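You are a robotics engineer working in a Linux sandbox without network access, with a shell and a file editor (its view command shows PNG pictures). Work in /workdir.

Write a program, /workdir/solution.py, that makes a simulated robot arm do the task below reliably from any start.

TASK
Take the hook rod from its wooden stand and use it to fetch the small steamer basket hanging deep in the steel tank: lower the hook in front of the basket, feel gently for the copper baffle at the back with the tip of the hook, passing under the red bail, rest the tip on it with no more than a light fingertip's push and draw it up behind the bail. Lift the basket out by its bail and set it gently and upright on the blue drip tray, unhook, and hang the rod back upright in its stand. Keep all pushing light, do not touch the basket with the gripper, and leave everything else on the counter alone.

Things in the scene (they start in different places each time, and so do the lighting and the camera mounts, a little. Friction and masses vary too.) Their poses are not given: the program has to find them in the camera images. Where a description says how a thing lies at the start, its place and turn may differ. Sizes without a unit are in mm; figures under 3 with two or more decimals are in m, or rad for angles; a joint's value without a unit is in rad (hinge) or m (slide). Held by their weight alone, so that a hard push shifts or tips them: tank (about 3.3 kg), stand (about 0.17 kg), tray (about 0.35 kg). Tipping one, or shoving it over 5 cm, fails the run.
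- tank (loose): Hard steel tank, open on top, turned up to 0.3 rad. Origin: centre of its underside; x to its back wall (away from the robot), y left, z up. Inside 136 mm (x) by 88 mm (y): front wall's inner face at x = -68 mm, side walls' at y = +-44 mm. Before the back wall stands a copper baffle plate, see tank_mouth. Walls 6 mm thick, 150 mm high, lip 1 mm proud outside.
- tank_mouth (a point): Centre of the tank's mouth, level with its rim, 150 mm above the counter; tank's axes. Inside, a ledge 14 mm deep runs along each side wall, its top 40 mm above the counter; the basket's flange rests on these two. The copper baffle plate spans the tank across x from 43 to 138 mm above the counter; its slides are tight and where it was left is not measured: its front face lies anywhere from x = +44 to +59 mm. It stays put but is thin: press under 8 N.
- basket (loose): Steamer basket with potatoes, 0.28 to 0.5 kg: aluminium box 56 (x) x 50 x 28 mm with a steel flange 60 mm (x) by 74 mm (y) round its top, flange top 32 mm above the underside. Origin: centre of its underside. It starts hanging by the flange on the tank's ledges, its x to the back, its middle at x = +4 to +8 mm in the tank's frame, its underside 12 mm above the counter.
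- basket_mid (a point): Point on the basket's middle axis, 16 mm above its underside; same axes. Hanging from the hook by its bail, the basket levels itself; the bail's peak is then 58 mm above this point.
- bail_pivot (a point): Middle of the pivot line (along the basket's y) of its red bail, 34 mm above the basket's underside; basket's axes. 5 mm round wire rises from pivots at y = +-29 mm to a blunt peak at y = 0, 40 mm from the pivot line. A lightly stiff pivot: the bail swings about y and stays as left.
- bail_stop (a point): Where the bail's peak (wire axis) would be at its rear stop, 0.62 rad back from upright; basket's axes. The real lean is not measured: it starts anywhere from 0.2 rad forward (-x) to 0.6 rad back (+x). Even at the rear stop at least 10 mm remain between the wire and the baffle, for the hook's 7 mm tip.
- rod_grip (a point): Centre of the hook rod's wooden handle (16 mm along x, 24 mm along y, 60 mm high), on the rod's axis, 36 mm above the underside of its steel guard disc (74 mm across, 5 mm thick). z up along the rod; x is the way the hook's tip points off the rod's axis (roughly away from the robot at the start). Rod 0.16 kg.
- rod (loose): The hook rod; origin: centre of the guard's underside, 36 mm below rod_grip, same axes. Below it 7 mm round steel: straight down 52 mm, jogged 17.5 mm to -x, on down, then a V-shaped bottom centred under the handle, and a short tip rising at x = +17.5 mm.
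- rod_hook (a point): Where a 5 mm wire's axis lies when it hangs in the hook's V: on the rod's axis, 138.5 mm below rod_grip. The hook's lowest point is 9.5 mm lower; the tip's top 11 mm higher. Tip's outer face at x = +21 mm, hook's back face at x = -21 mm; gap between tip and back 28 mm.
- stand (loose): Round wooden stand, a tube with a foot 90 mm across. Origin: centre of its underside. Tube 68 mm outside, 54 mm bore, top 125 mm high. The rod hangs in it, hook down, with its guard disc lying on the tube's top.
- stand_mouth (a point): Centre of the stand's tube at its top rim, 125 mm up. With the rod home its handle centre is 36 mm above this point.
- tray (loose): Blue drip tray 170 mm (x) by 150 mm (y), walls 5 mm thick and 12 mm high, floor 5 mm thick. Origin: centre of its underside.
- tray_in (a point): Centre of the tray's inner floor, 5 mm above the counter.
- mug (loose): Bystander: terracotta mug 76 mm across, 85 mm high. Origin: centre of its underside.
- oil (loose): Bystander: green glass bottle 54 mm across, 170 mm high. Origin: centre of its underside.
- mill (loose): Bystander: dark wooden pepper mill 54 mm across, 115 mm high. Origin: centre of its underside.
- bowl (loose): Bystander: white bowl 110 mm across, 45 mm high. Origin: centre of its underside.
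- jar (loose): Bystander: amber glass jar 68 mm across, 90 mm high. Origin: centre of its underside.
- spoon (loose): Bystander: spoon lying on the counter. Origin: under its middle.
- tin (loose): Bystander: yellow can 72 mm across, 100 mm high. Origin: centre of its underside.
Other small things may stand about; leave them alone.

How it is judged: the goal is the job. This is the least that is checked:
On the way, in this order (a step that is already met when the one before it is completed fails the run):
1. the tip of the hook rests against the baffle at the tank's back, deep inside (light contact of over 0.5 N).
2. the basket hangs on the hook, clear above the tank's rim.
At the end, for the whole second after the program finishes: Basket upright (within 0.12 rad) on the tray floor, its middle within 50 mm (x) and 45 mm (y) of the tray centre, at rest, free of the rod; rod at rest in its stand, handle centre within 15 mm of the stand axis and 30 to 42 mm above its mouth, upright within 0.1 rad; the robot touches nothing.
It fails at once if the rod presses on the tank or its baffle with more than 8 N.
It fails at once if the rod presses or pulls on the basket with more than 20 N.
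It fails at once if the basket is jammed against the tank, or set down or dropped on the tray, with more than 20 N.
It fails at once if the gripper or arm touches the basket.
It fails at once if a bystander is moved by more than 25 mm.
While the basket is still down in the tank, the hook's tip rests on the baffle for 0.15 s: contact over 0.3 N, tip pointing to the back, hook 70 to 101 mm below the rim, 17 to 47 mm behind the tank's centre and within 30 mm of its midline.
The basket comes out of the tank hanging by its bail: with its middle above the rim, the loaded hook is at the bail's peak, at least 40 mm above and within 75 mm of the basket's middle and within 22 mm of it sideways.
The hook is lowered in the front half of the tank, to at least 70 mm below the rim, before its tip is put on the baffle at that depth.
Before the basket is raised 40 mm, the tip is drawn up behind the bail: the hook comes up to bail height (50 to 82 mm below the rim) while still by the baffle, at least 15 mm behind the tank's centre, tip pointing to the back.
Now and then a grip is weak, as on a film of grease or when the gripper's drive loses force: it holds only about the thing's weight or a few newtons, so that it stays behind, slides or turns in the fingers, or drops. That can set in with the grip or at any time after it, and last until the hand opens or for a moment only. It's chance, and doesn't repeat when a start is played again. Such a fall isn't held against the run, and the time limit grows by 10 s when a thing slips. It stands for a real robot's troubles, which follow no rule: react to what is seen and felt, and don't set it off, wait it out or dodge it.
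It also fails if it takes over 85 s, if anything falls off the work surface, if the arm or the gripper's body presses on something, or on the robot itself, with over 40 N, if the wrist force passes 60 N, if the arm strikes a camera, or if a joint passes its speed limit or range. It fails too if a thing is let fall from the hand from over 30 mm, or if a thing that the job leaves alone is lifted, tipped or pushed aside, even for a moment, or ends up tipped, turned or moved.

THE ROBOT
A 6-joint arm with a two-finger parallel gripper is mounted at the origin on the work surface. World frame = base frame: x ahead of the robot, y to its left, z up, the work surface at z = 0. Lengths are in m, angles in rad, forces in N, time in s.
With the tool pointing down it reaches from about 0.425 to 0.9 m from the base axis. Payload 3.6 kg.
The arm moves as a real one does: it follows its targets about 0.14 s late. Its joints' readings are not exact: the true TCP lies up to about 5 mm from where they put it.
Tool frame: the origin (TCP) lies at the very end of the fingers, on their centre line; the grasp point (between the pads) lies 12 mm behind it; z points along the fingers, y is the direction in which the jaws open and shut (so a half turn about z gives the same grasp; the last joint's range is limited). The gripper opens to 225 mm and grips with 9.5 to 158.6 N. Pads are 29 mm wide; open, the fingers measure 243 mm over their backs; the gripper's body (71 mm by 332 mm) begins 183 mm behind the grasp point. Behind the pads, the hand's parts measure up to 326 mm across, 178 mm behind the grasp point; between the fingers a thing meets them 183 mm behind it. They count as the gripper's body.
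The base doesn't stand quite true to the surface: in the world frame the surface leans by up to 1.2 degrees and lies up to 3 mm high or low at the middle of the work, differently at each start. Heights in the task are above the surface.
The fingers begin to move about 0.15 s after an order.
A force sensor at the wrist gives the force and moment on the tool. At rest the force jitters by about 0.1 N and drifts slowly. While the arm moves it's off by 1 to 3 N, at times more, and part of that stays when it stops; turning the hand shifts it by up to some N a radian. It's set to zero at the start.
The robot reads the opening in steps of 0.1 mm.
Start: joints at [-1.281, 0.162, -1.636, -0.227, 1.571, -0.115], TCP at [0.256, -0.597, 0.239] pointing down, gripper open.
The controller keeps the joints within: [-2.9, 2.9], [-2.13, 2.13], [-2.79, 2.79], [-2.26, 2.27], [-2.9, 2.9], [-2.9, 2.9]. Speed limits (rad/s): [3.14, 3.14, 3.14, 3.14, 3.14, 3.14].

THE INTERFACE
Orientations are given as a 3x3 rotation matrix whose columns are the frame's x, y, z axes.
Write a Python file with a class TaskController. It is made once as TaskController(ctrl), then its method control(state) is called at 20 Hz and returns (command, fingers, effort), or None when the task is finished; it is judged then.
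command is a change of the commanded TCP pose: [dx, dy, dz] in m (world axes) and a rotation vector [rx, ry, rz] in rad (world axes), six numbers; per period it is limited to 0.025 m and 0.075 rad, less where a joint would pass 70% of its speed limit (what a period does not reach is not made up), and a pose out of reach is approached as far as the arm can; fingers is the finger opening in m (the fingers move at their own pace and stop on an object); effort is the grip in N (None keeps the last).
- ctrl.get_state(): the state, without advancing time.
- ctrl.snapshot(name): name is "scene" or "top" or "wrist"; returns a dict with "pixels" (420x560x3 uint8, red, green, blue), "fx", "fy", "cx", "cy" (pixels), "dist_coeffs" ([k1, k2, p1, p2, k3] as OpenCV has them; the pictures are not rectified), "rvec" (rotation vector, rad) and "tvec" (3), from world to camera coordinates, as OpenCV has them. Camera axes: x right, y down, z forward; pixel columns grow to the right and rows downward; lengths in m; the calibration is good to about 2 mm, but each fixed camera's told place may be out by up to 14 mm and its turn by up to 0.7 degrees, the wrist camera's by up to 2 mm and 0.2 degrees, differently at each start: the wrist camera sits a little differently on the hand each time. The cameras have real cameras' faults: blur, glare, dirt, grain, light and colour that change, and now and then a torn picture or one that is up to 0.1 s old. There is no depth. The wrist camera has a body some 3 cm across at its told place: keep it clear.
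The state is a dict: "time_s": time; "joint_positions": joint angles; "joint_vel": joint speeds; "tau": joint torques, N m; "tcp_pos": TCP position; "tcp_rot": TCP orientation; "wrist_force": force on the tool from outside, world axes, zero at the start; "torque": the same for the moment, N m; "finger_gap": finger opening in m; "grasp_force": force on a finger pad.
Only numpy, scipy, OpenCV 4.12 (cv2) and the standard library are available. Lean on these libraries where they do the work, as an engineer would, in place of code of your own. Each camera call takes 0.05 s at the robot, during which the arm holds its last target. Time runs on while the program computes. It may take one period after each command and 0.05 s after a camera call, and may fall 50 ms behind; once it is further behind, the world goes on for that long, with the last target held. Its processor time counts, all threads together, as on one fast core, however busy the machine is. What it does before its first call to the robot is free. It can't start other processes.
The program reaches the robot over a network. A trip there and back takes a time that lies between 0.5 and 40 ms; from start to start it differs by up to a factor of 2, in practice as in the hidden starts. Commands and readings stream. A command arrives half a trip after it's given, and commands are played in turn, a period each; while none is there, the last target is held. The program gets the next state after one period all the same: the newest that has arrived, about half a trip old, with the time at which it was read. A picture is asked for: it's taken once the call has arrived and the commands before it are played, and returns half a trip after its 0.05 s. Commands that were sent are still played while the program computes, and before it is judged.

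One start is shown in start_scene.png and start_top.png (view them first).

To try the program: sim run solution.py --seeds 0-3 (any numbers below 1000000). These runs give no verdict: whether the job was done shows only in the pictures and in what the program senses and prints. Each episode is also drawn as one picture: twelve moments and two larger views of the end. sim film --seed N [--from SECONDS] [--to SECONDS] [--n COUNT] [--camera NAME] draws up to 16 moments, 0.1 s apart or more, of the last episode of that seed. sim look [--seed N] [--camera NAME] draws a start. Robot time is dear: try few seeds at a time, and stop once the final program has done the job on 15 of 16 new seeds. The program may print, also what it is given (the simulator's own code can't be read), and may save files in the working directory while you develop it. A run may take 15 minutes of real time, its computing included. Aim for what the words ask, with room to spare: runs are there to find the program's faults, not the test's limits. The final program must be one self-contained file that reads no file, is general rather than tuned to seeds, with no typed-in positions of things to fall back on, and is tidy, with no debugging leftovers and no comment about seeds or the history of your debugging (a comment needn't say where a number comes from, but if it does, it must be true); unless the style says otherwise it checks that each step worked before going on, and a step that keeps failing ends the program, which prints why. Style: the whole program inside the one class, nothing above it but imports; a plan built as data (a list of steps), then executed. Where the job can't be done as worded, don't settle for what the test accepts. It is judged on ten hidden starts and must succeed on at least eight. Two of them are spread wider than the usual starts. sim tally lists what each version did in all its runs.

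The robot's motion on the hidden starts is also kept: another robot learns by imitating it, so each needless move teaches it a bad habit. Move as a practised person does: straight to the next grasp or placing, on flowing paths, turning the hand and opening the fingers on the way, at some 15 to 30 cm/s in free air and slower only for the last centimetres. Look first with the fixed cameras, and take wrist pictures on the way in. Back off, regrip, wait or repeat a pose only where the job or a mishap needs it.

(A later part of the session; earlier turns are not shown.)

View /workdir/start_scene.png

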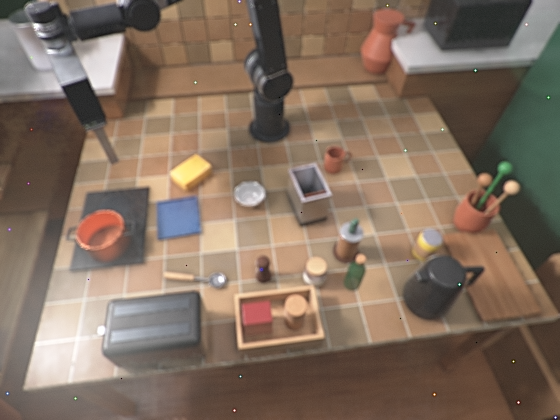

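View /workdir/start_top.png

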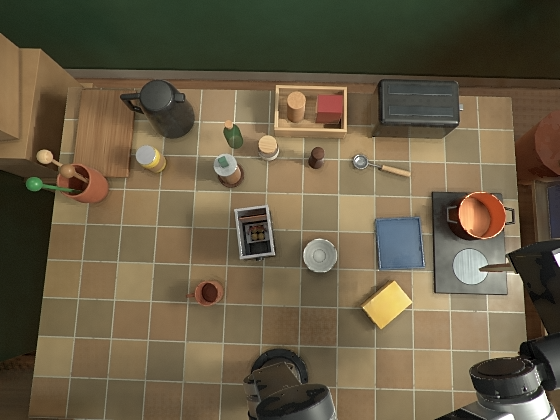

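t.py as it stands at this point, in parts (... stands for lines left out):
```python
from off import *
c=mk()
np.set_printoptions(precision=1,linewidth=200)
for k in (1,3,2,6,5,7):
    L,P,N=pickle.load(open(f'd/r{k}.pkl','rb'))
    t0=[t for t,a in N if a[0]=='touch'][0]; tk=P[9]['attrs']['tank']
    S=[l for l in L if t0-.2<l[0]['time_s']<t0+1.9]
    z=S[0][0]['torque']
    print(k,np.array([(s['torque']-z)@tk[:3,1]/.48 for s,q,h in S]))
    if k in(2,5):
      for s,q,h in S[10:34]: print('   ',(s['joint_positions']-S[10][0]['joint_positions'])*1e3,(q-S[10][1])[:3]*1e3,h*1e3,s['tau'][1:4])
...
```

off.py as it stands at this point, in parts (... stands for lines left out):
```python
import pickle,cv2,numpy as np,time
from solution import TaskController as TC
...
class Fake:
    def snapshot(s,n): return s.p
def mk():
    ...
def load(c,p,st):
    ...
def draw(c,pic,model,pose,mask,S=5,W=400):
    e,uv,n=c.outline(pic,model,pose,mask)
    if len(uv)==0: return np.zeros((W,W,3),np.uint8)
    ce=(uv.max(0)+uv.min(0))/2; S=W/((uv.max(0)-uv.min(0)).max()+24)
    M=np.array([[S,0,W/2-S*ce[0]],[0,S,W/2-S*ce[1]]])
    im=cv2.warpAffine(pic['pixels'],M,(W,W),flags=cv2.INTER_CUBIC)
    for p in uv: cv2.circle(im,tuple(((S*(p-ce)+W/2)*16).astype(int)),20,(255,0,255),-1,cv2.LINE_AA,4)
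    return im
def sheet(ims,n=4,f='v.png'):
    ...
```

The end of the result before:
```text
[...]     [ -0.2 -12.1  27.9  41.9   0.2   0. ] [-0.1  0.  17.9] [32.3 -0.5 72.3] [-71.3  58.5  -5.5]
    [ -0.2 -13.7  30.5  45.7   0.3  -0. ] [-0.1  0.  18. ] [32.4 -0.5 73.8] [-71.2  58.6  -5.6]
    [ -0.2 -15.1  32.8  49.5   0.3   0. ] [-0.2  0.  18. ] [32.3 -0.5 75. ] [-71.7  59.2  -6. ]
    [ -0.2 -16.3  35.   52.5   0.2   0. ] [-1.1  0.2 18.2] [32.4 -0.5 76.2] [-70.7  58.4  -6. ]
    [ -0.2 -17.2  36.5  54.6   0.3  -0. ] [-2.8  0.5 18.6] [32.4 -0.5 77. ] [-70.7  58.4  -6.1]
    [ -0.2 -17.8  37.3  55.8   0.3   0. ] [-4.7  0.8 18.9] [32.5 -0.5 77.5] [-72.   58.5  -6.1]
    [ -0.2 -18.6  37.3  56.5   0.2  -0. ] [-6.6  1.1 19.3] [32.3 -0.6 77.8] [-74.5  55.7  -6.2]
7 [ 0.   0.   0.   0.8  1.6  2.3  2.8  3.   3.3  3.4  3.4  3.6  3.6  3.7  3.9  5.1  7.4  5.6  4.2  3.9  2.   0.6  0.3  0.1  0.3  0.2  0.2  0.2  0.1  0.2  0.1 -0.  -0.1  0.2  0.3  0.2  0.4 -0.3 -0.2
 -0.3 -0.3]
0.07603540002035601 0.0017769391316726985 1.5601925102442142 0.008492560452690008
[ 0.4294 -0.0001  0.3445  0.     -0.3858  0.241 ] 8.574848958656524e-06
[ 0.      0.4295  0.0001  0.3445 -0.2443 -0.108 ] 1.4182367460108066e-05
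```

```bash
cd /workdir; cp solution.py v1.py; cat > solution.py <<'E'
from collections import Counter, deque

import cv2
import numpy as np
from scipy.optimize import approx_fprime, least_squares
from scipy.spatial.transform import Rotation


class TaskController:
    """Fetch the steamer basket from the tank with the hook rod, then hang the rod back.

    Poses are 4x4 matrices. The hand's frame is the tool frame flipped to z up, so that it
    matches the held rod's. Steps are generators that yield once per control period.
    """

    DT = 0.05
    FLIP = np.diag([1.0, -1.0, -1.0])
    CAMERA = np.array([0.0966, 0.0082, 0.2938])  # wrist camera in the hand's frame
    LEVER = 0.48          # force sensor to the hook's tip
    NEAR_BASE = 0.44      # paths keep this far from the base axis
    FAST = 0.28
    OPEN = 0.07
    EFFORT = 90.0

    RIM = 0.150
    STAND_TOP = 0.125
    HOOK = 0.1025         # guard's underside to rod_hook
    TIP = 0.021           # rod's axis to the tip's outer face
    GRIP_HEIGHT = 0.016   # fingertips above the guard's underside
    FRONT = -0.036        # hook's x in the tank, between the front wall and the bail
    UNDER_BAIL = 0.0585   # hook's height, between the flange and the bail
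    HANG = 0.074          # hook above the hanging basket's underside
    TRAVEL = 0.195        # height of the empty hook on its way over the counter
    PUSH = 1.6            # force of the tip on the baffle

    # Colour directions in which an edge's inside differs from its outside.
    ANY = (0.0, 0.0, 0.0)
    BRIGHT = (0.6, 0.6, 0.6)
    DARK = (-0.6, -0.6, -0.6)
    BLUE = (-1.5, 0.0, 1.5)
    GREEN = (-1.2, 2.0, -0.8)

    class Setback(Exception):
        """A check failed; `remedy` names the recovery, or is None if there is none."""

        def __init__(self, reason, remedy=None):
            super().__init__(reason)
            self.remedy = remedy

    def __init__(self, ctrl):
        self.ctrl = ctrl
        take = [self.reach_rod, self.grip_rod, self.draw_rod]
        fetch = [self.carry_to_tank, self.lower_hook, self.feel_baffle, self.draw_up, self.lift_basket]
        deliver = [self.carry_to_tray, self.set_down, self.unhook]
        hang = [self.carry_to_stand, self.seat_rod, self.release]
        finish = hang + [self.withdraw]
        self.plan = [self.survey] + take + fetch + deliver + finish
        self.remedies = {
            "survey": self.plan,
            "take again": [self.release] + take + fetch + deliver + finish,
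            "regrip": [self.back_out] + hang + take + fetch + deliver + finish,
            "fetch again": [self.back_out] + fetch + deliver + finish,
            "unhook again": deliver[1:] + finish,
            "hang again": [self.back_off] + finish,
            "let go": [self.release, self.withdraw],
        }
        self.state = self.target = None
        self.strokes = []
        self.wrenches = deque(maxlen=20)
        self.fingers = self.OPEN
        self.tank = self.tray = self.stand = self.rod = None
        self.grip = self.grip_seen = None    # the rod in the hand's frame; the same as last fitted
        self.holding = self.delivered = False
        self.basket_xy = np.array([0.006, 0.0])
        self.baffle_x = 0.044
        self.unloaded = self.weight = None
        self.steps = self.execute()

    # ------------------------------------------------------------------ running the plan

    def control(self, state):
        self.state = state
        self.wrenches.append(np.r_[state["wrist_force"], state["torque"]])
        if self.target is None:
            self.target = self.coords(self.hand())
        if next(self.steps, "done") == "done":
            return None
        before = self.target
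        self.target = before + sum(stroke.pop(0) for stroke in self.strokes)
        self.strokes = [stroke for stroke in self.strokes if stroke]
        turn = Rotation.from_euler("xyz", self.target[3:]) * Rotation.from_euler("xyz", before[3:]).inv()
        return np.r_[self.target[:3] - before[:3], turn.as_rotvec()], self.fingers, self.EFFORT

    def execute(self):
        todo, failures = deque(self.plan), Counter()
        while todo:
            step = todo.popleft()
            try:
                for _ in step():
                    yield
                    if self.holding and self.state["finger_gap"] < 0.012:
                        raise self.rod_lost()
            except self.Setback as setback:
                self.halt()
                failures[step] += 1
                print(f"{self.state['time_s']:.1f} s, {step.__name__}: {setback}")
                if setback.remedy is None or failures[step] > 3:
                    print("Stopping: this step cannot be completed.")
                    return
                todo = deque(self.remedies[setback.remedy])
        print("Done: the basket is on the tray and the rod is in its stand.")

    def rod_lost(self):
        self.holding = False
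        return self.Setback("the rod has left the fingers", "let go" if self.delivered else "take again")

    # ------------------------------------------------------------------ geometry

    @staticmethod
    def pose(xyz=(0, 0, 0), angles=(0, 0, 0)):
        """One pose, or a stack of poses if given rows of positions and angles."""
        m = np.zeros(np.shape(xyz)[:-1] + (4, 4))
        m[..., :3, :3] = Rotation.from_euler("xyz", angles).as_matrix()
        m[..., :3, 3] = xyz
        m[..., 3, 3] = 1
        return m

    @staticmethod
    def coords(m):
        return np.r_[m[:3, 3], Rotation.from_matrix(m[:3, :3]).as_euler("xyz")]

    @staticmethod
    def place(m, points):
        moved = np.atleast_2d(points) @ np.swapaxes(m[..., :3, :3], -1, -2) + m[..., None, :3, 3]
        return moved if np.ndim(points) > 1 else moved[..., 0, :]

    def level(self, m, height=0.0):
        """The pose stood upright about its point at the given height."""
        return self.pose(self.place(m, (0, 0, height)) - (0, 0, height), (0, 0, self.coords(m)[5]))

    def hand(self):
        m = self.pose(self.state["tcp_pos"])
        m[:3, :3] = np.asarray(self.state["tcp_rot"]) @ self.FLIP
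        return m

    def hook_at(self, frame, x, y, z):
        """Hand coordinates that hold the rod upright with its hook at this point of the frame."""
        return self.coords(frame @ self.pose((x, y, z + self.HOOK)) @ np.linalg.inv(self.grip))

    def hook_in(self, frame):
        return self.place(np.linalg.inv(frame) @ self.hand() @ self.grip, (0, 0, -self.HOOK))

    # ------------------------------------------------------------------ motion and touch

    def stroke(self, delta, speed=FAST, accel=0.6, bow=(0, 0)):
        """Start a smooth relative move. Strokes add up, so overlapping ones blend."""
        delta = np.r_[delta, np.zeros(6 - len(delta))]
        length = max(np.linalg.norm(delta[:3]), 0.25 * np.linalg.norm(delta[3:]), 1e-6)
        ramp = max(min(speed / accel, np.sqrt(length / accel)), 0.15)
        total = max(length / speed, ramp) + ramp
        count = int(np.ceil(total / self.DT))
        t = (np.arange(count) + 0.5) * total / count
        pace = np.sin(np.pi / 2 * np.minimum(np.minimum(t, total - t) / ramp, 1)) ** 2
        s = np.r_[0, np.cumsum(pace) / pace.sum()]
        path = np.outer(s, delta) + np.outer(4 * s * (1 - s), np.r_[bow, np.zeros(4)])
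        self.strokes.append(list(np.diff(path, axis=0)))

    def goal(self):
        return self.target + sum(sum(stroke) for stroke in self.strokes)

    def glide(self, goal, speed=FAST, accel=0.6):
        """Head on for the goal, in a bow if the straight way passes too near the base."""
        start = self.goal()
        middle = (start + goal)[:2] / 2
        room = min(self.NEAR_BASE, np.hypot(*start[:2]), np.hypot(*goal[:2]))
        self.stroke(goal - start, speed, accel, middle * max(room / np.hypot(*middle) - 1, 0))

    def nudge(self, velocity):
        self.strokes.append([np.r_[np.multiply(velocity, self.DT), 0, 0, 0]])

    def halt(self):
        self.strokes = []

    def moving(self, seconds_left=0.0):
        return max(map(len, self.strokes), default=0) * self.DT > seconds_left + 1e-9

    def follow(self, seconds_left=0.0, guard=None):
        while self.moving(seconds_left):
            yield
            if guard:
                guard()

    def settle(self, tolerance=0.002, guard=None):
        yield from self.follow(guard=guard)
        for _ in range(10):
            if np.linalg.norm(self.state["tcp_pos"] - self.target[:3]) < tolerance:
                return
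            yield

    def wrench(self, count=1):
        return np.mean(list(self.wrenches)[-count:], axis=0)

    def tip_push(self, zero):
        """Force of the tip towards the tank's back, from the moment, which is steadier than the force."""
        return (self.wrench() - zero)[3:] @ self.tank[:3, 1] / self.LEVER

    def guard(self, sideways, vertical, reason, remedy):
        """A check that the force on the hook stays near what it is now."""
        zero = self.wrench(3)

        def check():
            change = self.wrench(2) - zero
            if np.hypot(*change[3:5]) / self.LEVER > sideways or abs(change[2]) > vertical:
                raise self.Setback(reason, remedy)
        return check

    # ------------------------------------------------------------------ pictures

    def picture(self, name="wrist"):
        pic = dict(self.ctrl.snapshot(name))
        pic["R"] = cv2.Rodrigues(np.asarray(pic["rvec"], float))[0]
        pic["eye"] = -pic["R"].T @ pic["tvec"]
        pic["image"] = cv2.GaussianBlur(pic["pixels"].astype(np.float32), (0, 0), 0.7)
        if name == "wrist":
            hand = pic["hand"] = self.hand()
            hand[:3, 3] = pic["eye"] - hand[:3, :3] @ self.CAMERA
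        return pic

    @staticmethod
    def project(pic, points):
        c = points @ pic["R"].T + pic["tvec"]
        x, y = c[..., 0] / c[..., 2], c[..., 1] / c[..., 2]
        k1, k2, p1, p2, k3 = pic["dist_coeffs"]
        r = x * x + y * y
        gain = 1 + r * (k1 + r * (k2 + r * k3))
        return np.stack([pic["fx"] * (x * gain + 2 * p1 * x * y + p2 * (r + 2 * x * x)) + pic["cx"],
                         pic["fy"] * (y * gain + p1 * (r + 2 * y * y) + 2 * p2 * x * y) + pic["cy"]], -1)

    @staticmethod
    def sample(image, uv):
        return cv2.remap(image, uv.astype(np.float32), None, cv2.INTER_LINEAR)

    def clear_view(self, pic, past_rod):
        """Mask of the wrist picture without the hand and, if asked, the held rod."""
        mask = np.full(pic["image"].shape[:2], 255, np.uint8)
        mask[:3] = mask[325:] = mask[:, :3] = mask[:, -3:] = 0
        half = self.state["finger_gap"] / 2
        hulls = [[(x, side * y, z) for x in (-0.018, 0.018) for z, thick in ((-0.002, 0.009), (0.15, 0.022))
                  for y in (half - 0.002, half + thick)] for side in (-1, 1)]
        if past_rod:
            hulls.append(self.place(self.grip, self.circle(0.041, 0.003, 16)[:, :3]))
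        for hull in hulls:
            corners = self.project(pic, self.place(pic["hand"], hull))
            cv2.fillConvexPoly(mask, cv2.convexHull(corners.round().astype(np.int32)), 0)
        return mask

    # ------------------------------------------------------------------ outlines
    # An outline has one row per edge point: place (3), anticlockwise tangent (3), colour direction (3).

    @staticmethod
    def rectangle(half_x, half_y, z, count, colour=ANY):
        corners = np.array([(half_x, -half_y, z), (half_x, half_y, z), (-half_x, half_y, z), (-half_x, -half_y, z)])
        sides = np.roll(corners, -1, axis=0) - corners
        return np.array([[*(corner + t * side), *side / np.linalg.norm(side), *colour]
                         for corner, side in zip(corners, sides) for t in np.linspace(0.12, 0.88, count)])

    @staticmethod
    def circle(radius, z, count, colour=ANY):
        a = np.arange(count) * 2 * np.pi / count
        cos, sin, zero = np.cos(a), np.sin(a), np.zeros(count)
        return np.c_[radius * cos, radius * sin, zero + z, -sin, cos, zero, np.tile(colour, (count, 1))]

    def disc_outline(self, colour=ANY, count=72):
        disc = self.circle(0.0368, 0.005, count, colour)
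        disc[disc[:, 0] > 0.014, 2] = 0.003    # the camera sees the disc's side here
        return disc

    def handle_outline(self, count=8):
        top = self.rectangle(0.0077, 0.0117, 0.065, count, self.GREEN)
        top[:count, 6:] = self.ANY             # green on green towards the camera
        return top

    def held_outline(self):
        disc, top = self.disc_outline(), self.handle_outline(10)
        return np.vstack([disc[disc[:, 0] > -0.02], top[abs(top[:, 4]) > 0.5]])

    def rim_outline(self, count):
        return np.vstack([self.rectangle(0.068, 0.044, self.RIM, count, self.DARK),
                          self.rectangle(0.075, 0.051, self.RIM, count, self.BRIGHT)])

    def trace(self, pic, outline, pose):
        """Pixels and inward normals of an outline."""
        uv = self.project(pic, self.place(pose, outline[:, :3]))
        along = self.project(pic, self.place(pose, outline[:, :3] + 1e-4 * outline[:, 3:6])) - uv
        return uv, along[..., ::-1] * (1, -1) / np.linalg.norm(along, axis=-1, keepdims=True)

    def contrast(self, pic, uv, normal, outline):
        """Strength of the expected edge at pixels laid out as (trials, outline points)."""
        step = self.sample(pic["image"], uv + 0.5 * normal) - self.sample(pic["image"], uv - 0.5 * normal)
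        signed = np.einsum("tpc,pc->tp", step, outline[:, 6:].astype(np.float32)).clip(0)
        return np.where(outline[:, 6:].any(1), signed, np.sqrt(np.einsum("tpc,tpc->tp", step, step)))

    def shifts(self, x=(0,), y=(0,), z=(0,), roll=(0,), pitch=(0,), yaw=(0,)):
        grid = np.stack(np.meshgrid(x, y, z, roll, pitch, yaw), -1).reshape(-1, 6)
        return self.pose(grid[:, :3], grid[:, 3:])

    def best_of(self, pic, mask, outline, poses):
        """The one of a stack of poses that puts the outline on the strongest edges."""
        uv, normal = self.trace(pic, outline, poses)
        seen = self.sample(mask, uv) > 127
        strength = np.sqrt(np.minimum(self.contrast(pic, uv, normal, outline), 60)) * seen
        return poses[np.argmax(strength.sum(1) / (seen.sum(1) + 0.15 * len(outline)))]

    def search(self, pic, mask, outline, pose, reach):
        """Slide an outline over the picture, up to `reach` each way in the pose's plane."""
        centre = self.place(pose, outline[:, :3].mean(0))
        scale = (self.project(pic, centre + 1e-3 * pose[:3, :2].T) - self.project(pic, centre)).T / 1e-3
        span = np.arange(-reach, reach + 1e-6, 0.0015)
        moves = np.stack(np.meshgrid(span, span), -1).reshape(-1, 2)
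        uv, normal = self.trace(pic, outline, pose)
        uv = uv.astype(np.float32) + (moves @ scale.T).astype(np.float32)[:, None]
        seen = self.sample(mask, uv) > 127
        strength = np.sqrt(np.minimum(self.contrast(pic, uv, normal.astype(np.float32), outline), 60)) * seen
        return pose @ self.pose((*moves[np.argmax(strength.sum(1) / (seen.sum(1) + 0.15 * len(outline)))], 0))

    def fit(self, pic, mask, outline, pose, freedom):
        """Pull an outline on to the nearest edges, each coordinate held by the spread in `freedom`.

        Returns the pose and, per outline point, 1 if it lies on an edge, 0 if not, NaN if hidden.
        """
        x, freedom = np.zeros(6), np.array(freedom)
        for width in (3.5, 2.5, 1.5):
            uv, normal = self.trace(pic, outline, pose @ self.pose(x[:3], x[3:]))
            seen = self.sample(mask, uv[None])[0] > 127
            offsets = np.arange(-width, width + 0.01, 0.25)[:, None]
            strength = self.contrast(pic, uv + offsets[..., None] * normal, normal, outline)
            peak = np.argmax(strength * np.exp(-0.5 * (offsets / width) ** 2), axis=0)
            near = strength ** 3 * (abs(offsets - offsets[peak].T) <= 1) + 1e-9
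            found = uv + normal * ((near * offsets).sum(0) / near.sum(0))[:, None]
            weight = np.minimum(strength[peak, np.arange(len(uv))] / 12, 1) * seen * (abs(offsets[peak, 0]) < width)

            def miss(x):
                points = self.place(pose @ self.pose(x[:3], x[3:]), outline[:, :3])
                return ((self.project(pic, points) - found) * normal).sum(1)

            start, slope = miss(x), approx_fprime(x, miss, 1e-6) * freedom

            def residual(u):
                return np.r_[weight * 0.6 * width * np.arctan((start + slope @ u) / (0.3 * width)), x / freedom + u]

            x = x + least_squares(residual, np.zeros(6), method="lm", ftol=1e-4).x * freedom
        return pose @ self.pose(x[:3], x[3:]), np.where(seen, (abs(miss(x)) < 0.8) & (weight > 0.3), np.nan)

    @staticmethod
    def share(hits):
        return np.nansum(hits) / max(np.isfinite(hits).sum(), 0.25 * np.size(hits))

    # ------------------------------------------------------------------ finding things
    # Each returns None if the picture does not show the thing well.

    def find_disc(self, pic, pose):
        """Fit the guard on its hue alone, which the highlights on its rim do not shift."""
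        ring = self.project(pic, self.place(pose, self.circle(0.028, 0.005, 24)[:, :3]))
        red, _, blue = np.median(self.sample(pic["image"], ring[None])[0], axis=0) + 1
        hue = np.array([-blue, 0, red]) * 3 / np.hypot(red, blue)
        disc = self.disc_outline(hue, 96)
        handle = self.project(pic, self.place(pose, self.rectangle(0.009, 0.013, 0.066, 2)[:, :3]))
        mask = cv2.fillConvexPoly(self.clear_view(pic, False), cv2.convexHull(handle.round().astype(np.int32)), 0)
        pose, hits = self.fit(pic, mask, disc, self.level(pose), (0.01, 0.01, 0.02, 0.001, 0.001, 0.001))
        return self.level(pose) if self.share(hits) > 0.6 else None

    def find_rod(self, pic, pose, reach=0.036, turn=True):
        mask, top = self.clear_view(pic, False), self.handle_outline()
        pose = self.search(pic, mask, np.vstack([self.disc_outline(self.BLUE, 24), top[::4]]), pose, reach)
        pose = self.find_disc(pic, pose)
        if pose is None or not turn:
            return pose
        lean = np.arange(-0.002, 0.0021, 0.001)
        ahead = self.pose(pose[:3, 3])
        handle = self.best_of(pic, mask, top, ahead @ self.shifts(x=lean, y=lean, yaw=np.arange(-1.5, 1.51, 0.06)))
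        handle, hits = self.fit(pic, mask, top, handle, (0.002, 0.002, 0.002, 0.001, 0.001, 0.2))
        return self.pose(pose[:3, 3], (0, 0, self.coords(handle)[5])) if self.share(hits) > 0.5 else None

    def find_tank(self, pic):
        mask, rough = self.clear_view(pic, True), self.rim_outline(5)
        pose = self.search(pic, mask, rough, self.tank, 0.03)
        near = np.arange(-0.003, 0.0031, 0.0015)
        pose = self.best_of(pic, mask, rough, pose @ self.shifts(x=near, y=near, yaw=np.arange(-0.09, 0.1, 0.03)))
        pose, hits = self.fit(pic, mask, self.rim_outline(20), pose, (0.02, 0.02, 0.02, 0.012, 0.012, 0.3))
        inner_back, inner_left, _, inner_right = hits.reshape(8, -1)[:4]
        outer = hits[80:]
        if min(map(self.share, (inner_back, inner_left, inner_right, outer))) < 0.6:
            return None
        return self.level(pose, self.RIM)

    def find_flange(self, pic, pose, reach):
        mask = self.clear_view(pic, True)
        pose = self.search(pic, mask, self.rectangle(0.03, 0.037, 0.032, 8), pose, reach)
        pose, hits = self.fit(pic, mask, self.rectangle(0.03, 0.037, 0.032, 14), pose,
                              (0.005, 0.005, 0.002, 0.001, 0.001, 0.05))
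        return pose if self.share(hits) > 0.6 else None

    def find_baffle(self, pic):
        """The x of the baffle's front face: the first copper strip from the front, at its top edge."""
        xs = np.arange(0.036, 0.066, 0.00025)
        x, y = np.meshgrid(xs, np.linspace(-0.03, 0.03, 25), indexing="ij")
        uv = self.project(pic, self.place(self.tank, np.stack([x, y, np.full_like(x, 0.138)], -1).reshape(-1, 3)))
        colours = np.median(self.sample(pic["image"], uv.reshape(*x.shape, 2)), axis=1)
        copper = colours[:, 0] - colours[:, 2]
        copper -= copper[:12].mean()
        edge = xs[np.argmax(copper > 0.45 * copper.max())]
        return edge if copper.max() > 12 and 0.041 < edge < 0.062 else None

    def find_tray(self, pic):
        mask, edge = self.clear_view(pic, True), self.rectangle(0.085, 0.075, 0.012, 12, self.BLUE)
        pose = self.search(pic, mask, edge[::2], self.tray, 0.024)
        pose, hits = self.fit(pic, mask, edge, pose, (0.01, 0.01, 0.001, 0.001, 0.001, 0.2))
        return self.pose((*pose[:2, 3], self.tray[2, 3]), (0, 0, self.coords(pose)[5])) if self.share(hits) > 0.5 else None

    def find_stand(self, pic):
        mask = self.clear_view(pic, True)
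        mouth = np.vstack([self.circle(0.027, self.STAND_TOP, 48), self.circle(0.034, self.STAND_TOP, 48),
                           self.circle(0.045, 0.006, 48)[np.r_[-12:13]]])
        pose = self.search(pic, mask, mouth[::2], self.stand, 0.021)
        pose, hits = self.fit(pic, mask, mouth, pose, (0.005, 0.005, 0.0005, 0.01, 0.01, 0.001))
        return self.level(pose, self.STAND_TOP) if self.share(hits) > 0.6 else None

    def find_held_rod(self, pic, grip, anywhere=False):
        """The rod in the hand's frame; between flat pads it can only slide and pitch."""
        mask, outline = self.clear_view(pic, False), self.held_outline()
        pose = pic["hand"] @ grip
        if anywhere:
            slides = self.shifts(x=np.arange(-0.012, 0.0121, 0.0015), z=np.arange(-0.048, 0.0121, 0.004),
                                 pitch=np.arange(-0.36, 0.37, 0.03))
            middle = self.pose((0, grip[1, 3], 0.02))
            pose = self.best_of(pic, mask, outline[::2], pic["hand"] @ middle @ slides @ self.pose((0, 0, -0.036)))
        freedom = (0.003, 0.001, 0.004 if anywhere else 0.002, 0.002, 0.04, 0.002)
        pose, hits = self.fit(pic, mask, outline, pose, freedom)
        return np.linalg.inv(pic["hand"]) @ pose if self.share(hits) > 0.55 else None

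    def look(self, find, what, remedy=None):
        """Take wrist pictures until one shows the thing; returns the finding and the picture."""
        for _ in range(4):
            pic = self.picture()
            found = find(pic)
            if found is not None:
                return found, pic
            yield
            yield from self.settle()
        raise self.Setback(f"cannot see {what}", remedy)

    def rod_shifted(self, pic):
        """Whether the rod has moved in the fingers; if so, its new place in the hand is adopted."""
        def moved(grip):
            marks = [(0.037, 0, 0.003), (-0.008, 0, 0.065)]
            now, then = (self.project(pic, self.place(pic["hand"] @ g, marks)) for g in (grip, self.grip_seen))
            return np.abs(now - then).max() > 1.5

        grip = self.find_held_rod(pic, self.grip_seen)
        if grip is not None and not moved(grip):
            return False
        grip = self.find_held_rod(self.picture(), self.grip_seen, anywhere=True)
        if grip is None or not moved(grip):
            return False
        self.grip = grip @ np.linalg.inv(self.grip_seen) @ self.grip
        self.grip_seen = grip
        return True

    def check_grip(self, pic):
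        if self.rod_shifted(pic):
            raise self.Setback("the rod has slipped in the fingers", "regrip")

    # ------------------------------------------------------------------ steps

    def survey(self):
        """Find the tank, the tray and the rod in plan views made from the fixed cameras."""
        top, scene = self.picture("top"), self.picture("scene")
        cell = 0.003
        xs, ys = np.meshgrid(np.arange(0.25, 0.92, cell), np.arange(-0.62, 0.62, cell), indexing="ij")
        u, v = np.meshgrid(*[np.arange(-42, 43) * cell] * 2, indexing="ij")
        radius = np.hypot(u, v)

        def plan_view(pic, weights, z):
            uv = self.project(pic, np.stack([xs, ys, np.full_like(xs, z)], -1)).astype(np.float32)
            tone = cv2.log(pic["image"] + 20) @ np.float32(weights)
            return cv2.remap(tone, uv, None, cv2.INTER_LINEAR, borderMode=cv2.BORDER_REPLICATE)

        def band(distance, low, high, part=1):
            weights = part * (np.clip(0.5 + (high - distance) / cell, 0, 1) - np.clip(0.5 + (low - distance) / cell, 0, 1))
            return weights / weights.sum()

        def box(half_x, half_y, yaw):
            cos, sin = np.cos(yaw), np.sin(yaw)
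            return np.maximum(abs(u * cos + v * sin) - half_x, abs(v * cos - u * sin) - half_y)

        def match(view, kernel):
            return cv2.filter2D(view, -1, np.float32(kernel))

        def best(scores, yaws, z, least, what):
            k, i, j = np.unravel_index(np.argmax(scores), np.shape(scores))
            if scores[k][i, j] < least:
                raise self.Setback(f"cannot find the {what}", "survey")
            return self.pose((xs[i, j], ys[i, j], z), (0, 0, yaws[k]))

        grey, blue, green = (1 / 3, 1 / 3, 1 / 3), (-1, 0, 1), (-1, 1, 0)
        view, yaws = plan_view(top, grey, self.RIM), np.arange(-0.5, 0.51, 0.1)
        rims = [band(d, 0, 0.007) - band(d, -0.014, -0.002) / 2 - band(d, 0.009, 0.015) / 2
                for d in (box(0.068, 0.044, yaw) for yaw in yaws)]
        self.tank = best([match(view, k) for k in rims], yaws, 0, 0.1, "tank")

        view, yaws = plan_view(top, blue, 0.008), np.arange(-0.7, 0.71, 0.1)
        trays = [band(d, -0.02, 0) - band(d, 0, 0.012) for d in (box(0.085, 0.075, yaw) for yaw in yaws)]
        self.tray = best([match(view, k) for k in trays], yaws, 0, 0.12, "tray")

        view = plan_view(top, blue, 0.13)
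        sectors = [np.cos(np.arctan2(v, u) - k * np.pi / 4) > np.cos(np.pi / 8) for k in range(8)]
        disc = np.sort([match(view, band(radius, 0.025, 0.035, s) - band(radius, 0.039, 0.049, s)) for s in sectors], 0)[1]
        handle = match(plan_view(top, green, 0.18), band(radius, -1, 0.01) - band(radius, 0.02, 0.03))
        vote = match(plan_view(scene, green, 0.175), band(radius, -1, 0.012) - band(radius, 0.03, 0.045))
        vote = cv2.dilate(vote, cv2.getStructuringElement(cv2.MORPH_ELLIPSE, (25, 25)))
        self.rod = best([np.cbrt(disc.clip(0) * handle.clip(0) * vote.clip(0.05))], [0], self.STAND_TOP, 0.07, "rod")
        yield

    def reach_rod(self):
        """Come in over the handle, find it, and sink the open fingers round it."""
        first = self.stand is None
        guess = self.rod
        self.glide(self.coords(guess @ self.pose((0, 0, 0.125))))
        yield from self.follow(0.1 if first else 0)
        above, _ = yield from self.look(lambda pic: self.find_rod(pic, guess), "the rod in its stand", "survey" if first else None)
        if first:
            for thing in (self.tank, self.tray):    # the top camera's error is much the same all over
                thing[:2, 3] += (above - guess)[:2, 3]
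        self.glide(self.coords(above @ self.pose((0, 0, 0.125))), 0.15)
        self.stroke((0, 0, self.GRIP_HEIGHT - 0.125), 0.15, 0.35)
        yield from self.settle(0.003, self.guard(4, 10, "the fingers met something", "take again"))
        self.rod, _ = yield from self.look(lambda pic: self.find_rod(pic, above, 0.009, False), "the rod between the fingers")
        self.rod[2, 3] = (self.rod[2, 3] + above[2, 3]) / 2

    def grip_rod(self):
        self.glide(self.coords(self.rod @ self.pose((0, 0, self.GRIP_HEIGHT))), 0.03)
        self.fingers = 0.0
        for _ in range(30):
            yield
            if self.state["grasp_force"] > 0.5 * self.EFFORT and not self.moving():
                break
        if not (0.02 < self.state["finger_gap"] < 0.027 and self.state["grasp_force"] > 0.5 * self.EFFORT):
            raise self.Setback("no firm grip on the handle", "take again")
        self.holding = True
        self.stand = self.rod @ self.pose((0, 0, -self.STAND_TOP))
        x, _, z = (np.linalg.inv(self.hand()) @ self.rod)[:3, 3]
        self.grip_seen, _ = yield from self.look(lambda pic: self.find_held_rod(pic, self.pose((x, 0, z))),
                                                 "the rod in the hand", "take again")
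        self.grip = self.pose((x, self.grip_seen[1, 3], z))

    def draw_rod(self):
        """Raise the rod straight out of its stand."""
        self.stroke((0, 0, self.TRAVEL - self.hook_in(self.stand)[2]), 0.2, 0.45)
        yield from self.follow(0.15)
        self.check_grip(self.picture())

    def carry_to_tank(self):
        """Bring the hook over the tank's front half; go on when two sightings of the rim agree."""
        self.glide(self.hook_at(self.tank, self.FRONT, 0, self.TRAVEL))
        yield from self.follow(0.1)
        for sighting in range(5):
            tank, pic = yield from self.look(self.find_tank, "the tank's rim")
            agree = sighting and np.linalg.norm((tank - self.tank)[:2, 3]) < 0.004
            self.tank = tank
            if agree:
                return self.check_grip(pic)
            self.glide(self.hook_at(tank, self.FRONT, 0, self.RIM + 0.022), 0.1, 0.4)
            yield from self.follow()
        raise self.Setback("the sightings of the tank disagree")

    def lower_hook(self):
        """Lower the hook in front of the basket and find the basket and the baffle from there."""
        self.glide(self.hook_at(self.tank, self.FRONT, 0, self.UNDER_BAIL + 0.005), 0.12, 0.35)
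        yield from self.settle(0.002, self.guard(2.5, 7, "the hook met something on its way down", "fetch again"))
        tank, pic = yield from self.look(self.find_tank, "the tank's rim", "fetch again")
        tank[2, 3] = 0.7 * tank[2, 3] + 0.3 * self.tank[2, 3]
        self.tank = tank
        self.check_grip(pic)
        basket = self.find_flange(pic, tank @ self.pose((0.006, 0, 0.012)), 0.006)
        if basket is not None:
            self.basket_xy = np.clip((np.linalg.inv(tank) @ basket)[:2, 3], (0.002, -0.005), (0.009, 0.005))
        self.baffle_x = self.find_baffle(pic) or 0.044

    def feel_baffle(self):
        """Pass under the bail, creep up to the baffle and rest the tip on it."""
        touch_x, y = self.baffle_x - self.TIP, self.basket_xy[1]
        self.unloaded = self.wrench(2)
        self.stroke((0, 0, -0.005), 0.007)
        self.glide(self.hook_at(self.tank, touch_x - 0.008, y, self.UNDER_BAIL), 0.045, 0.12)
        yield from self.follow(0.2, self.guard(1.3, 5, "the hook met something before the baffle", "fetch again"))

        # The creep rises a little, so that the wrist joint has already reversed for the draw upwards:
        # reversing against its friction with the tip on the baffle would jolt the push.
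        back, up = self.tank[:3, 0], self.tank[:3, 2]
        self.stroke(0.002 * back + 0.002 * up, 0.006)
        rested, risen = 0, 0.002
        while rested < 6:
            yield
            push = self.tip_push(self.unloaded)
            if self.hook_in(self.tank)[0] > 0.044:
                self.rod_shifted(self.picture())
                raise self.Setback("the tip did not find the baffle", "regrip")
            if push < 0.7 or self.moving(0.3):
                rise = 0.0018 * (risen < 0.0055)
                risen += rise * self.DT
                self.nudge(0.003 * back + rise * up)
                rested = 0
            else:
                self.halt()
                rested += 1
        if self.hook_in(self.tank)[0] < 0.017:
            raise self.Setback("the tip stopped short of the baffle", "fetch again")

    def draw_up(self):
        """Slide the tip up the baffle under a light push until it stands behind the bail."""
        back, up = self.tank[:3, 0], self.tank[:3, 2]
        for tick in range(80):
            if self.hook_in(self.tank)[2] > 0.072:
                return
            push = self.tip_push(self.unloaded)
            rise = min(0.002 * (tick + 1), 0.016) * (push < 5)
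            self.nudge(np.clip(0.0007 * (self.PUSH - push), -0.004, 0.001) * back + rise * up)
            yield
        raise self.Setback("the tip sticks on the baffle", "fetch again")

    def lift_basket(self):
        """Bring the bail upright, take the basket's weight, and raise it clear of the rim."""
        x, y = self.basket_xy
        jam = self.guard(5, 11, "the basket is caught in the tank", "fetch again")
        self.glide(self.hook_at(self.tank, x, y, 0.083), 0.04, 0.12)
        yield from self.follow(0.25, jam)
        self.glide(self.hook_at(self.tank, x, y, 0.108), 0.04, 0.2)
        yield from self.follow(0.0, jam)
        self.check_grip(self.picture())
        if (self.unloaded - self.wrench(3))[2] < 1.4:
            raise self.Setback("the hook missed the bail", "fetch again")
        self.glide(self.hook_at(self.tank, x, 0, self.TRAVEL + self.HANG), 0.16, 0.35)
        yield from self.follow(0.3, jam)

    def carry_to_tray(self):
        along = (self.tank - self.stand)[:3, 3]    # the counter's lean, from the stand to the tank
        beyond = (self.tray - self.tank)[:2, 3] @ along[:2] / (along[:2] @ along[:2])
        self.tray[2, 3] = self.tank[2, 3] + np.clip(beyond * along[2], -0.008, 0.008)
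        self.glide(self.hook_at(self.over_tray(), 0, 0, self.TRAVEL + self.HANG), 0.22, 0.35)
        yield from self.follow(0.15)
        pic = self.picture()
        self.rod_shifted(pic)
        tray = self.find_tray(pic)
        if tray is not None:
            self.tray = tray

    def over_tray(self):
        """The tray's centre with the tank's heading: the basket need not be turned."""
        return self.pose(self.tray[:3, 3], (0, 0, self.coords(self.tank)[5]))

    def set_down(self):
        """Lower the basket until the tray carries it, and the hook on until it is below the bail."""
        frame, landing = self.over_tray(), 0.005 + self.HANG
        self.glide(self.hook_at(frame, 0, 0, landing + 0.018), 0.18, 0.4)
        yield from self.follow(0.3)
        self.stroke((0, 0, -0.06), 0.03)
        heights, forces = [], []
        while self.moving():
            yield
            heights.append(self.hook_in(frame)[2])
            forces.append(self.wrench()[2])
            if len(forces) > 12 and np.mean(forces[-3:]) - np.median(forces[-12:-4]) > 1.7 and heights[-1] < landing + 0.012:
                break
        else:
            raise self.Setback("the basket did not land", "unhook again")
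        self.halt()
        self.glide(self.hook_at(frame, 0, 0, heights[-3] - 0.021), 0.03)
        yield from self.follow(0.1)

    def unhook(self):
        """Draw the hook out from under the bail and up; check that the basket has stayed."""
        frame = self.over_tray()
        self.stroke(-0.042 * frame[:3, 0], 0.08, 0.3)
        yield from self.follow(0.1)
        empty = self.wrench(6)
        self.glide(self.hook_at(frame, -0.042, 0, self.TRAVEL), 0.2, 0.45)
        yield from self.follow(0.15)
        pic = self.picture()
        self.rod_shifted(pic)
        if self.find_flange(pic, frame @ self.pose((0, 0, 0.005)), 0.018) is None:
            yield from self.settle(0.001)
            if (empty - self.wrench(2))[2] > 2:
                raise self.Setback("the basket is still on the hook", "unhook again")
        self.delivered = True

    def carry_to_stand(self):
        self.glide(self.hook_at(self.stand, 0, 0, self.TRAVEL))
        yield from self.follow(0.3)
        self.glide(self.hook_at(self.stand, 0, 0, self.STAND_TOP + 0.035), 0.1, 0.4)
        yield from self.follow()
        self.stand, pic = yield from self.look(self.find_stand, "the stand")
        self.rod_shifted(pic)

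    def seat_rod(self):
        """Lower the hook into the tube until the guard lies on its top."""
        seated = self.STAND_TOP - self.HOOK
        self.glide(self.hook_at(self.stand, 0, 0, self.STAND_TOP + 0.035), 0.05)
        self.stroke((0, 0, seated + 0.006 - self.STAND_TOP - 0.035), 0.15, 0.35)
        yield from self.follow(0.15, self.guard(2.5, 7, "the hook caught on the stand", "hang again"))
        self.stroke((0, 0, -0.016), 0.012)
        zero = self.unloaded_here()
        while self.moving() and not (self.wrench()[2] - zero > 2.2 and self.hook_in(self.stand)[2] < seated + 0.006):
            yield
        self.halt()
        self.rod = self.stand @ self.pose((0, 0, self.STAND_TOP))

    def unloaded_here(self):
        return np.median(np.array(self.wrenches)[-14:, 2])

    def release(self):
        self.holding = False
        self.fingers = self.OPEN
        for _ in range(30):
            if self.state["finger_gap"] > 0.04:
                return
            yield
        raise self.Setback("the fingers do not open")

    def withdraw(self):
        self.glide(self.coords(self.rod @ self.pose((0, 0, 0.11))), 0.2)
        yield from self.settle(0.004)
        rod, _ = yield from self.look(lambda pic: self.find_rod(pic, self.rod, turn=False), "the rod in its stand")
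        if np.linalg.norm((rod - self.rod)[:3, 3]) > 0.015:
            raise self.Setback("the rod is not home")

    def back_out(self):
        """After a mishap, bring the empty hook out of the tank by the way it went in."""
        x, y, z = self.hook_in(self.tank)
        if max(abs(x), abs(y)) < 0.06 and z < self.RIM and x > self.FRONT + 0.01:
            for point in ((x - 0.003, y, self.UNDER_BAIL + 0.002), (self.FRONT, 0, self.UNDER_BAIL + 0.002)):
                self.glide(self.hook_at(self.tank, *point), 0.04, 0.2)
                yield from self.follow()
        yield from self.back_off()

    def back_off(self):
        self.stroke((0, 0, max(self.TRAVEL - self.hook_in(self.stand)[2], 0)), 0.15, 0.4)
        yield from self.follow(0.2)
E
cat > t.py <<'E'
from off import *
c=mk(); ims=[]
T=lambda f:(lambda t,r:(r,round((time.process_time()-t)*1000)))(time.process_time(),f())
co=lambda m:None if m is None else c.coords(m)
for k in (0,1,3,2,6,5,7,4):
    L,P,N=pickle.load(open(f'd/r{k}.pkl','rb'))
    rim=[a for t,a in N if a[0]=='RIM']; rim=rim[0][1][2] if rim and k!=4 else 47.3; g=P[8]['attrs']['grip'][2,3]*1000-(rim-47.3)
    c.state=P[5]['state']; gz=c.hand()[2,3]*1000
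    print('==',k,'touch',[a[1][0] for t,a in N if a[0]=='touch'])
    for i in (2,3,4):
        pic=load(c,P[i]['pic'],P[i]['state']); r,t=T(lambda:c.find_rod(pic,P[2]['attrs']['rod']))
        print(' rod',co(r),r is not None and round(r[2,3]*1000-gz-g,1),t)
    c.grip=c.pose((0,0,g/1000)); ref=None
    out=[]
    for i in range(5,len(P)-1):
        if P[i]['name']!='wrist': continue
        pic=load(c,P[i]['pic'],P[i]['state'])
        for anyw in (False,True):
          r,t=T(lambda:c.find_held_rod(pic,c.grip if ref is None else ref,anyw))
          if ref is None: ref=r; print(' ref',co(r))
          marks=[(0.037, 0, 0.003), (-0.008, 0, 0.065)]
          out.append('None' if r is None else '%.1f'%abs(c.project(pic,c.place(pic['hand']@r,marks))-c.project(pic,c.place(pic['hand']@ref,marks))).max()+('(%.0f,%.0f)'%tuple((c.place(r,(0,0,-.1))-c.place(ref,(0,0,-.1)))[::2]*1000) if anyw else ''))
    print(' held',*out,t)
    for i in (6,7,8):
        pic=load(c,P[i]['pic'],P[i]['state']); c.tank=P[6]['attrs']['tank']; r,t=T(lambda:c.find_tank(pic)); print(' tank',co(r),t,end=' ')
        if r is not None:
            c.tank=r; b=c.find_flange(pic,r@c.pose((.006,0,.012)),.006); bx=c.find_baffle(pic); print(None if b is None else co(np.linalg.inv(r)@b)[:3]*1000,bx and round(bx*1000-21,1))
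        else: print()
    p=P[-4]; pic=load(c,p['pic'],p['state']); c.tray=p['attrs']['tray']; r,t=T(lambda:c.find_tray(pic)); print(' tray',co(r),co(c.tray),t)
    p=P[-2]; pic=load(c,p['pic'],p['state']); c.stand=c.level(p['attrs']['rod']); c.stand[2,3]=(gz+g)/1000-.125; r,t=T(lambda:c.find_stand(pic)); print(' stand',co(r),co(c.stand),t)
    ims.append(draw(c,pic,np.vstack([c.circle(0.027,.125,48),c.circle(0.034,.125,48),c.circle(0.045,0.006,48)]),c.stand if r is None else r,c.clear_view(pic,True)))
sheet(ims)
E
sed -i 's/    e,uv,n=c.outline(pic,model,pose,mask)/    uv,n=c.trace(pic,model,pose); uv=uv[c.sample(mask,uv[None])[0]>127]/' off.py; OMP_NUM_THREADS=1 python3 t.py
```

View /workdir/v.png

```text
== 0 touch [np.float64(0.034758826670724434)]
 rod [ 0.5522 -0.2336  0.1249  0.      0.     -0.2855] 1.0 30
 rod [ 0.5515 -0.2327  0.1238  0.      0.     -0.2875] -0.1 25
 rod [ 0.5524 -0.233   0.1255  0.      0.     -0.266 ] 1.6 32
 ref [-0.0007 -0.0002 -0.0169  0.      0.0297  0.0001]
 held 0.0 17.1(34,4) 0.8 18.2(34,11) 1.0 17.6(35,10) 0.7 17.0(35,4) 0.6 17.4(32,7) 1.1 17.2(34,7) 0.8 17.0(34,4) 0.6 17.2(34,4) 1.3 17.2(34,5) 71
 tank None 15 
 tank [ 0.5379  0.0041  0.002   0.      0.     -0.2959] 14 [ 4.6908  2.34   15.5899] 36.5
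 tank None 14 
 tray [ 0.59    0.3377  0.      0.      0.     -0.2993] [ 0.601   0.339   0.     -0.0007 -0.0048 -0.2955] 8
 stand [ 0.5521 -0.2345 -0.0012  0.      0.     -0.1731] [ 0.5516 -0.233  -0.0011  0.      0.     -0.1731] 9
== 1 touch [np.float64(35.01252473372761)]
 rod [ 0.6224 -0.2108  0.1235  0.      0.      0.1544] 3.3 26
 rod [ 0.6219 -0.2113  0.1228  0.      0.      0.1584] 2.6 24
 rod [ 0.6222 -0.2113  0.1229  0.      0.      0.1353] 2.7 26
 ref [-0.0006  0.0011 -0.0203  0.     -0.0127 -0.0001]
 held 0.0 2.4(-4,-0) 0.5 2.4(-3,2) 0.8 3.0(-3,1) 0.7 2.5(-3,3) 1.7 1.7(4,-2) 1.0 3.0(-2,-0) 1.0 2.5(-2,4) 0.9 0.9(2,1) 98
 tank [ 0.6379 -0.0618 -0.0061  0.      0.      0.2702] 24 [ 5.8014 -0.5487 16.3186] 33.8
 tank [ 0.6379 -0.0618 -0.0059  0.      0.      0.2698] 23 [ 6.1652 -0.6825 15.8146] 34.0
 tank [ 0.6381 -0.0615 -0.0043  0.      0.      0.2678] 24 [ 6.3392 -0.6596 15.7037] 34.3
 tray [0.4627 0.1409 0.     0.     0.     0.0333] [0.451  0.156  0.     0.0034 0.0004 0.2679] 16
 stand [ 0.6216 -0.2101 -0.0048  0.      0.      0.0672] [ 0.621  -0.2113 -0.0048  0.      0.      0.0672] 17
== 3 touch [np.float64(27.41943321085589)]
 rod [ 0.5489 -0.3285  0.1183  0.      0.     -0.2959] 0.4 44
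 rod [ 0.5488 -0.3276  0.1183  0.      0.     -0.2949] 0.5 48
 rod [ 0.5489 -0.3273  0.1185  0.      0.     -0.2989] 0.7 50
 ref [-0.0004 -0.0008 -0.0197  0.0001  0.0285 -0.    ]
 held 0.0 0.1(-0,1) 0.7 15.8(37,-2) 0.6 0.6(2,1) 0.7 0.7(1,1) 1.4 1.4(3,1) 1.0 1.1(2,-0) 0.6 15.9(36,-2) 0.8 0.7(1,2) 95
 tank None 24 
 tank None 22 
 tank [ 0.4956  0.0432 -0.0003  0.      0.     -0.2514] 18 [ 7.561   0.9997 15.1551] 30.8
 tray [ 0.5029  0.3641  0.      0.      0.     -0.2142] [ 0.514   0.372   0.     -0.0018 -0.0005 -0.2515] 9
 stand [ 0.5476 -0.3277 -0.0072  0.      0.     -0.2858] [ 0.55   -0.3274 -0.0071  0.      0.     -0.2858] 12
== 2 touch [np.float64(22.16485840960557)]
 rod [ 0.5741 -0.3677  0.1189  0.      0.     -0.5294] -2.0 40
 rod [ 0.5741 -0.3666  0.1181  0.      0.     -0.5222] -2.9 45
 rod [ 0.5744 -0.3666  0.1193  0.      0.     -0.5312] -1.6 49
 ref [-0.0011  0.     -0.0167  0.0001  0.0139 -0.    ]
 held 0.0 16.4(35,3) 0.6 2.0(4,1) 1.5 1.5(4,1) 0.4 1.6(4,-1) 1.3 16.2(34,5) 1.6 16.3(35,3) 0.3 17.0(32,6) 0.6 0.6(1,-0) 95
 tank [ 0.5504  0.0842 -0.0015  0.      0.      0.0464] 23 [ 9.2047  1.5262 15.0839] 24.0
 tank None 22 
 tank [ 0.5509  0.0842 -0.0019  0.      0.      0.0446] 21 [ 9.419   1.5452 16.2769] 24.3
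 tray [0.4204 0.373  0.     0.     0.     0.0073] [ 0.418   0.363   0.     -0.0013 -0.0076  0.0443] 11
 stand [ 0.5738 -0.3685 -0.0041  0.      0.     -0.4567] [ 0.5749 -0.3669 -0.004   0.      0.     -0.4567] 13
== 6 touch [np.float64(32.36415550502287)]
 rod [0.5263 0.3583 0.1271 0.     0.     0.0414] 0.6 36
 rod [0.5261 0.3581 0.1268 0.     0.     0.0653] 0.4 40
 rod [0.5261 0.3581 0.1269 0.     0.     0.0673] 0.4 39
 ref [ 0.0006 -0.0005 -0.0114  0.      0.0207 -0.0001]
 held 0.0 0.1(-0,1) 1.1 1.1(3,0) 0.9 0.9(3,-2) 1.2 1.2(2,2) 1.8 1.7(2,6) 1.3 1.3(2,1) 1.3 1.3(3,1) 1.3 1.3(2,2) 101
 tank None 23 
 tank [ 0.6234  0.0953 -0.0019  0.      0.     -0.1345] 24 [ 8.533   3.1407 15.8395] 34.3
 tank [ 0.6238  0.0952 -0.0019  0.      0.     -0.1333] 21 [ 8.4522  3.4848 16.9606] 34.5
 tray [ 0.5813 -0.2595  0.      0.      0.     -0.1642] [ 0.577  -0.258   0.      0.0024 -0.0079 -0.1333] 11
 stand None [0.5247 0.3578 0.0014 0.     0.     0.1065] 15
== 5 touch [np.float64(32.386850440664574)]
 rod [ 0.5098 -0.3478  0.1204  0.      0.      0.0319] 2.3 37
 rod [ 0.5095 -0.3479  0.1192  0.      0.      0.0433] 1.1 40
 rod [ 0.5095 -0.3481  0.1188  0.      0.      0.0245] 0.8 38
 ref [-0.0017  0.0001 -0.0181 -0.      0.0178 -0.0001]
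 held 0.0 16.6(34,3) 1.1 2.0(6,1) 1.3 17.6(34,8) 0.7 16.2(36,2) 0.5 15.8(36,2) 1.2 1.3(3,1) 0.4 0.5(-0,2) 0.5 0.5(1,2) 90
 tank [ 0.5348  0.1517  0.0038  0.      0.     -0.1691] 22 [ 7.1747  1.9551 16.0064] 36.3
 tank None 20 
 tank [ 0.5354  0.1518  0.0028  0.      0.     -0.1661] 19 [ 7.0895  1.8928 15.7878] 36.3
 tray [ 0.4473  0.3339  0.      0.      0.     -0.1367] [ 0.442   0.333   0.     -0.     -0.0068 -0.166 ] 12
 stand [ 0.5083 -0.3572 -0.007   0.      0.      0.032 ] [ 0.5104 -0.3477 -0.0069  0.      0.      0.032 ] 14
== 7 touch [np.float64(34.14419734888651)]
 rod [0.5012 0.2903 0.123  0.     0.     0.5758] -0.5 35
 rod [0.5016 0.289  0.1235 0.     0.     0.5776] 0.1 36
 rod [0.5016 0.2888 0.1222 0.     0.     0.6015] -1.3 42
 ref [ 0.0002 -0.     -0.0147 -0.0001  0.0378 -0.0002]
 held 0.0 0.0(-0,0) 1.1 1.1(2,2) 0.6 0.6(1,2) 0.5 0.6(1,1) 0.5 0.6(0,3) 0.4 0.4(0,2) 0.4 0.3(0,2) 0.5 0.5(0,0) 75
 tank None 15 
 tank None 14 
 tank [0.5223 0.0442 0.     0.     0.     0.1684] 14 [ 4.9935  0.9667 15.7485] 36.0
 tray None [ 0.439  -0.381   0.     -0.0033  0.0012  0.1672] 10
 stand [ 0.5008  0.2866 -0.0016  0.      0.      0.5981] [ 0.5012  0.288  -0.0016  0.      0.      0.5981] 9
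== 4 touch [np.float64(44.749023259198715)]
 rod [0.4873 0.2157 0.1296 0.     0.     0.0146] 4.7 24
 rod [0.4872 0.2157 0.1292 0.     0.     0.0649] 4.3 21
 rod [0.4878 0.2158 0.1308 0.     0.     0.0088] 5.9 26
 ref [ 0.0001 -0.0008 -0.0136  0.0001  0.0323  0.    ]
 held 0.0 17.4(34,3) 0.6 0.6(2,0) 0.8 0.8(1,2) 0.9 0.9(3,1) 0.6 17.1(36,3) 0.6 19.5(-23,8) 0.4 0.4(1,2) 0.8 17.3(34,4) 66
 tank [ 0.4625 -0.0732  0.0011  0.      0.     -0.0809] 13 [ 6.9628  1.4565 15.3923] 36.3
 tank [ 0.4627 -0.0733  0.0013  0.      0.     -0.0793] 13 [ 6.8357  1.4773 16.2077] 36.3
 tank [ 0.4449 -0.0717  0.0034  0.      0.     -0.0807] 19 [12.6137  1.7542 15.5618] None
 tray None [ 0.523  -0.285   0.     -0.      0.0037 -0.0813] 16
 stand [ 0.4877  0.2129 -0.0002  0.      0.     -0.0695] [ 0.4855  0.2156 -0.0001  0.      0.     -0.0695] 13
```

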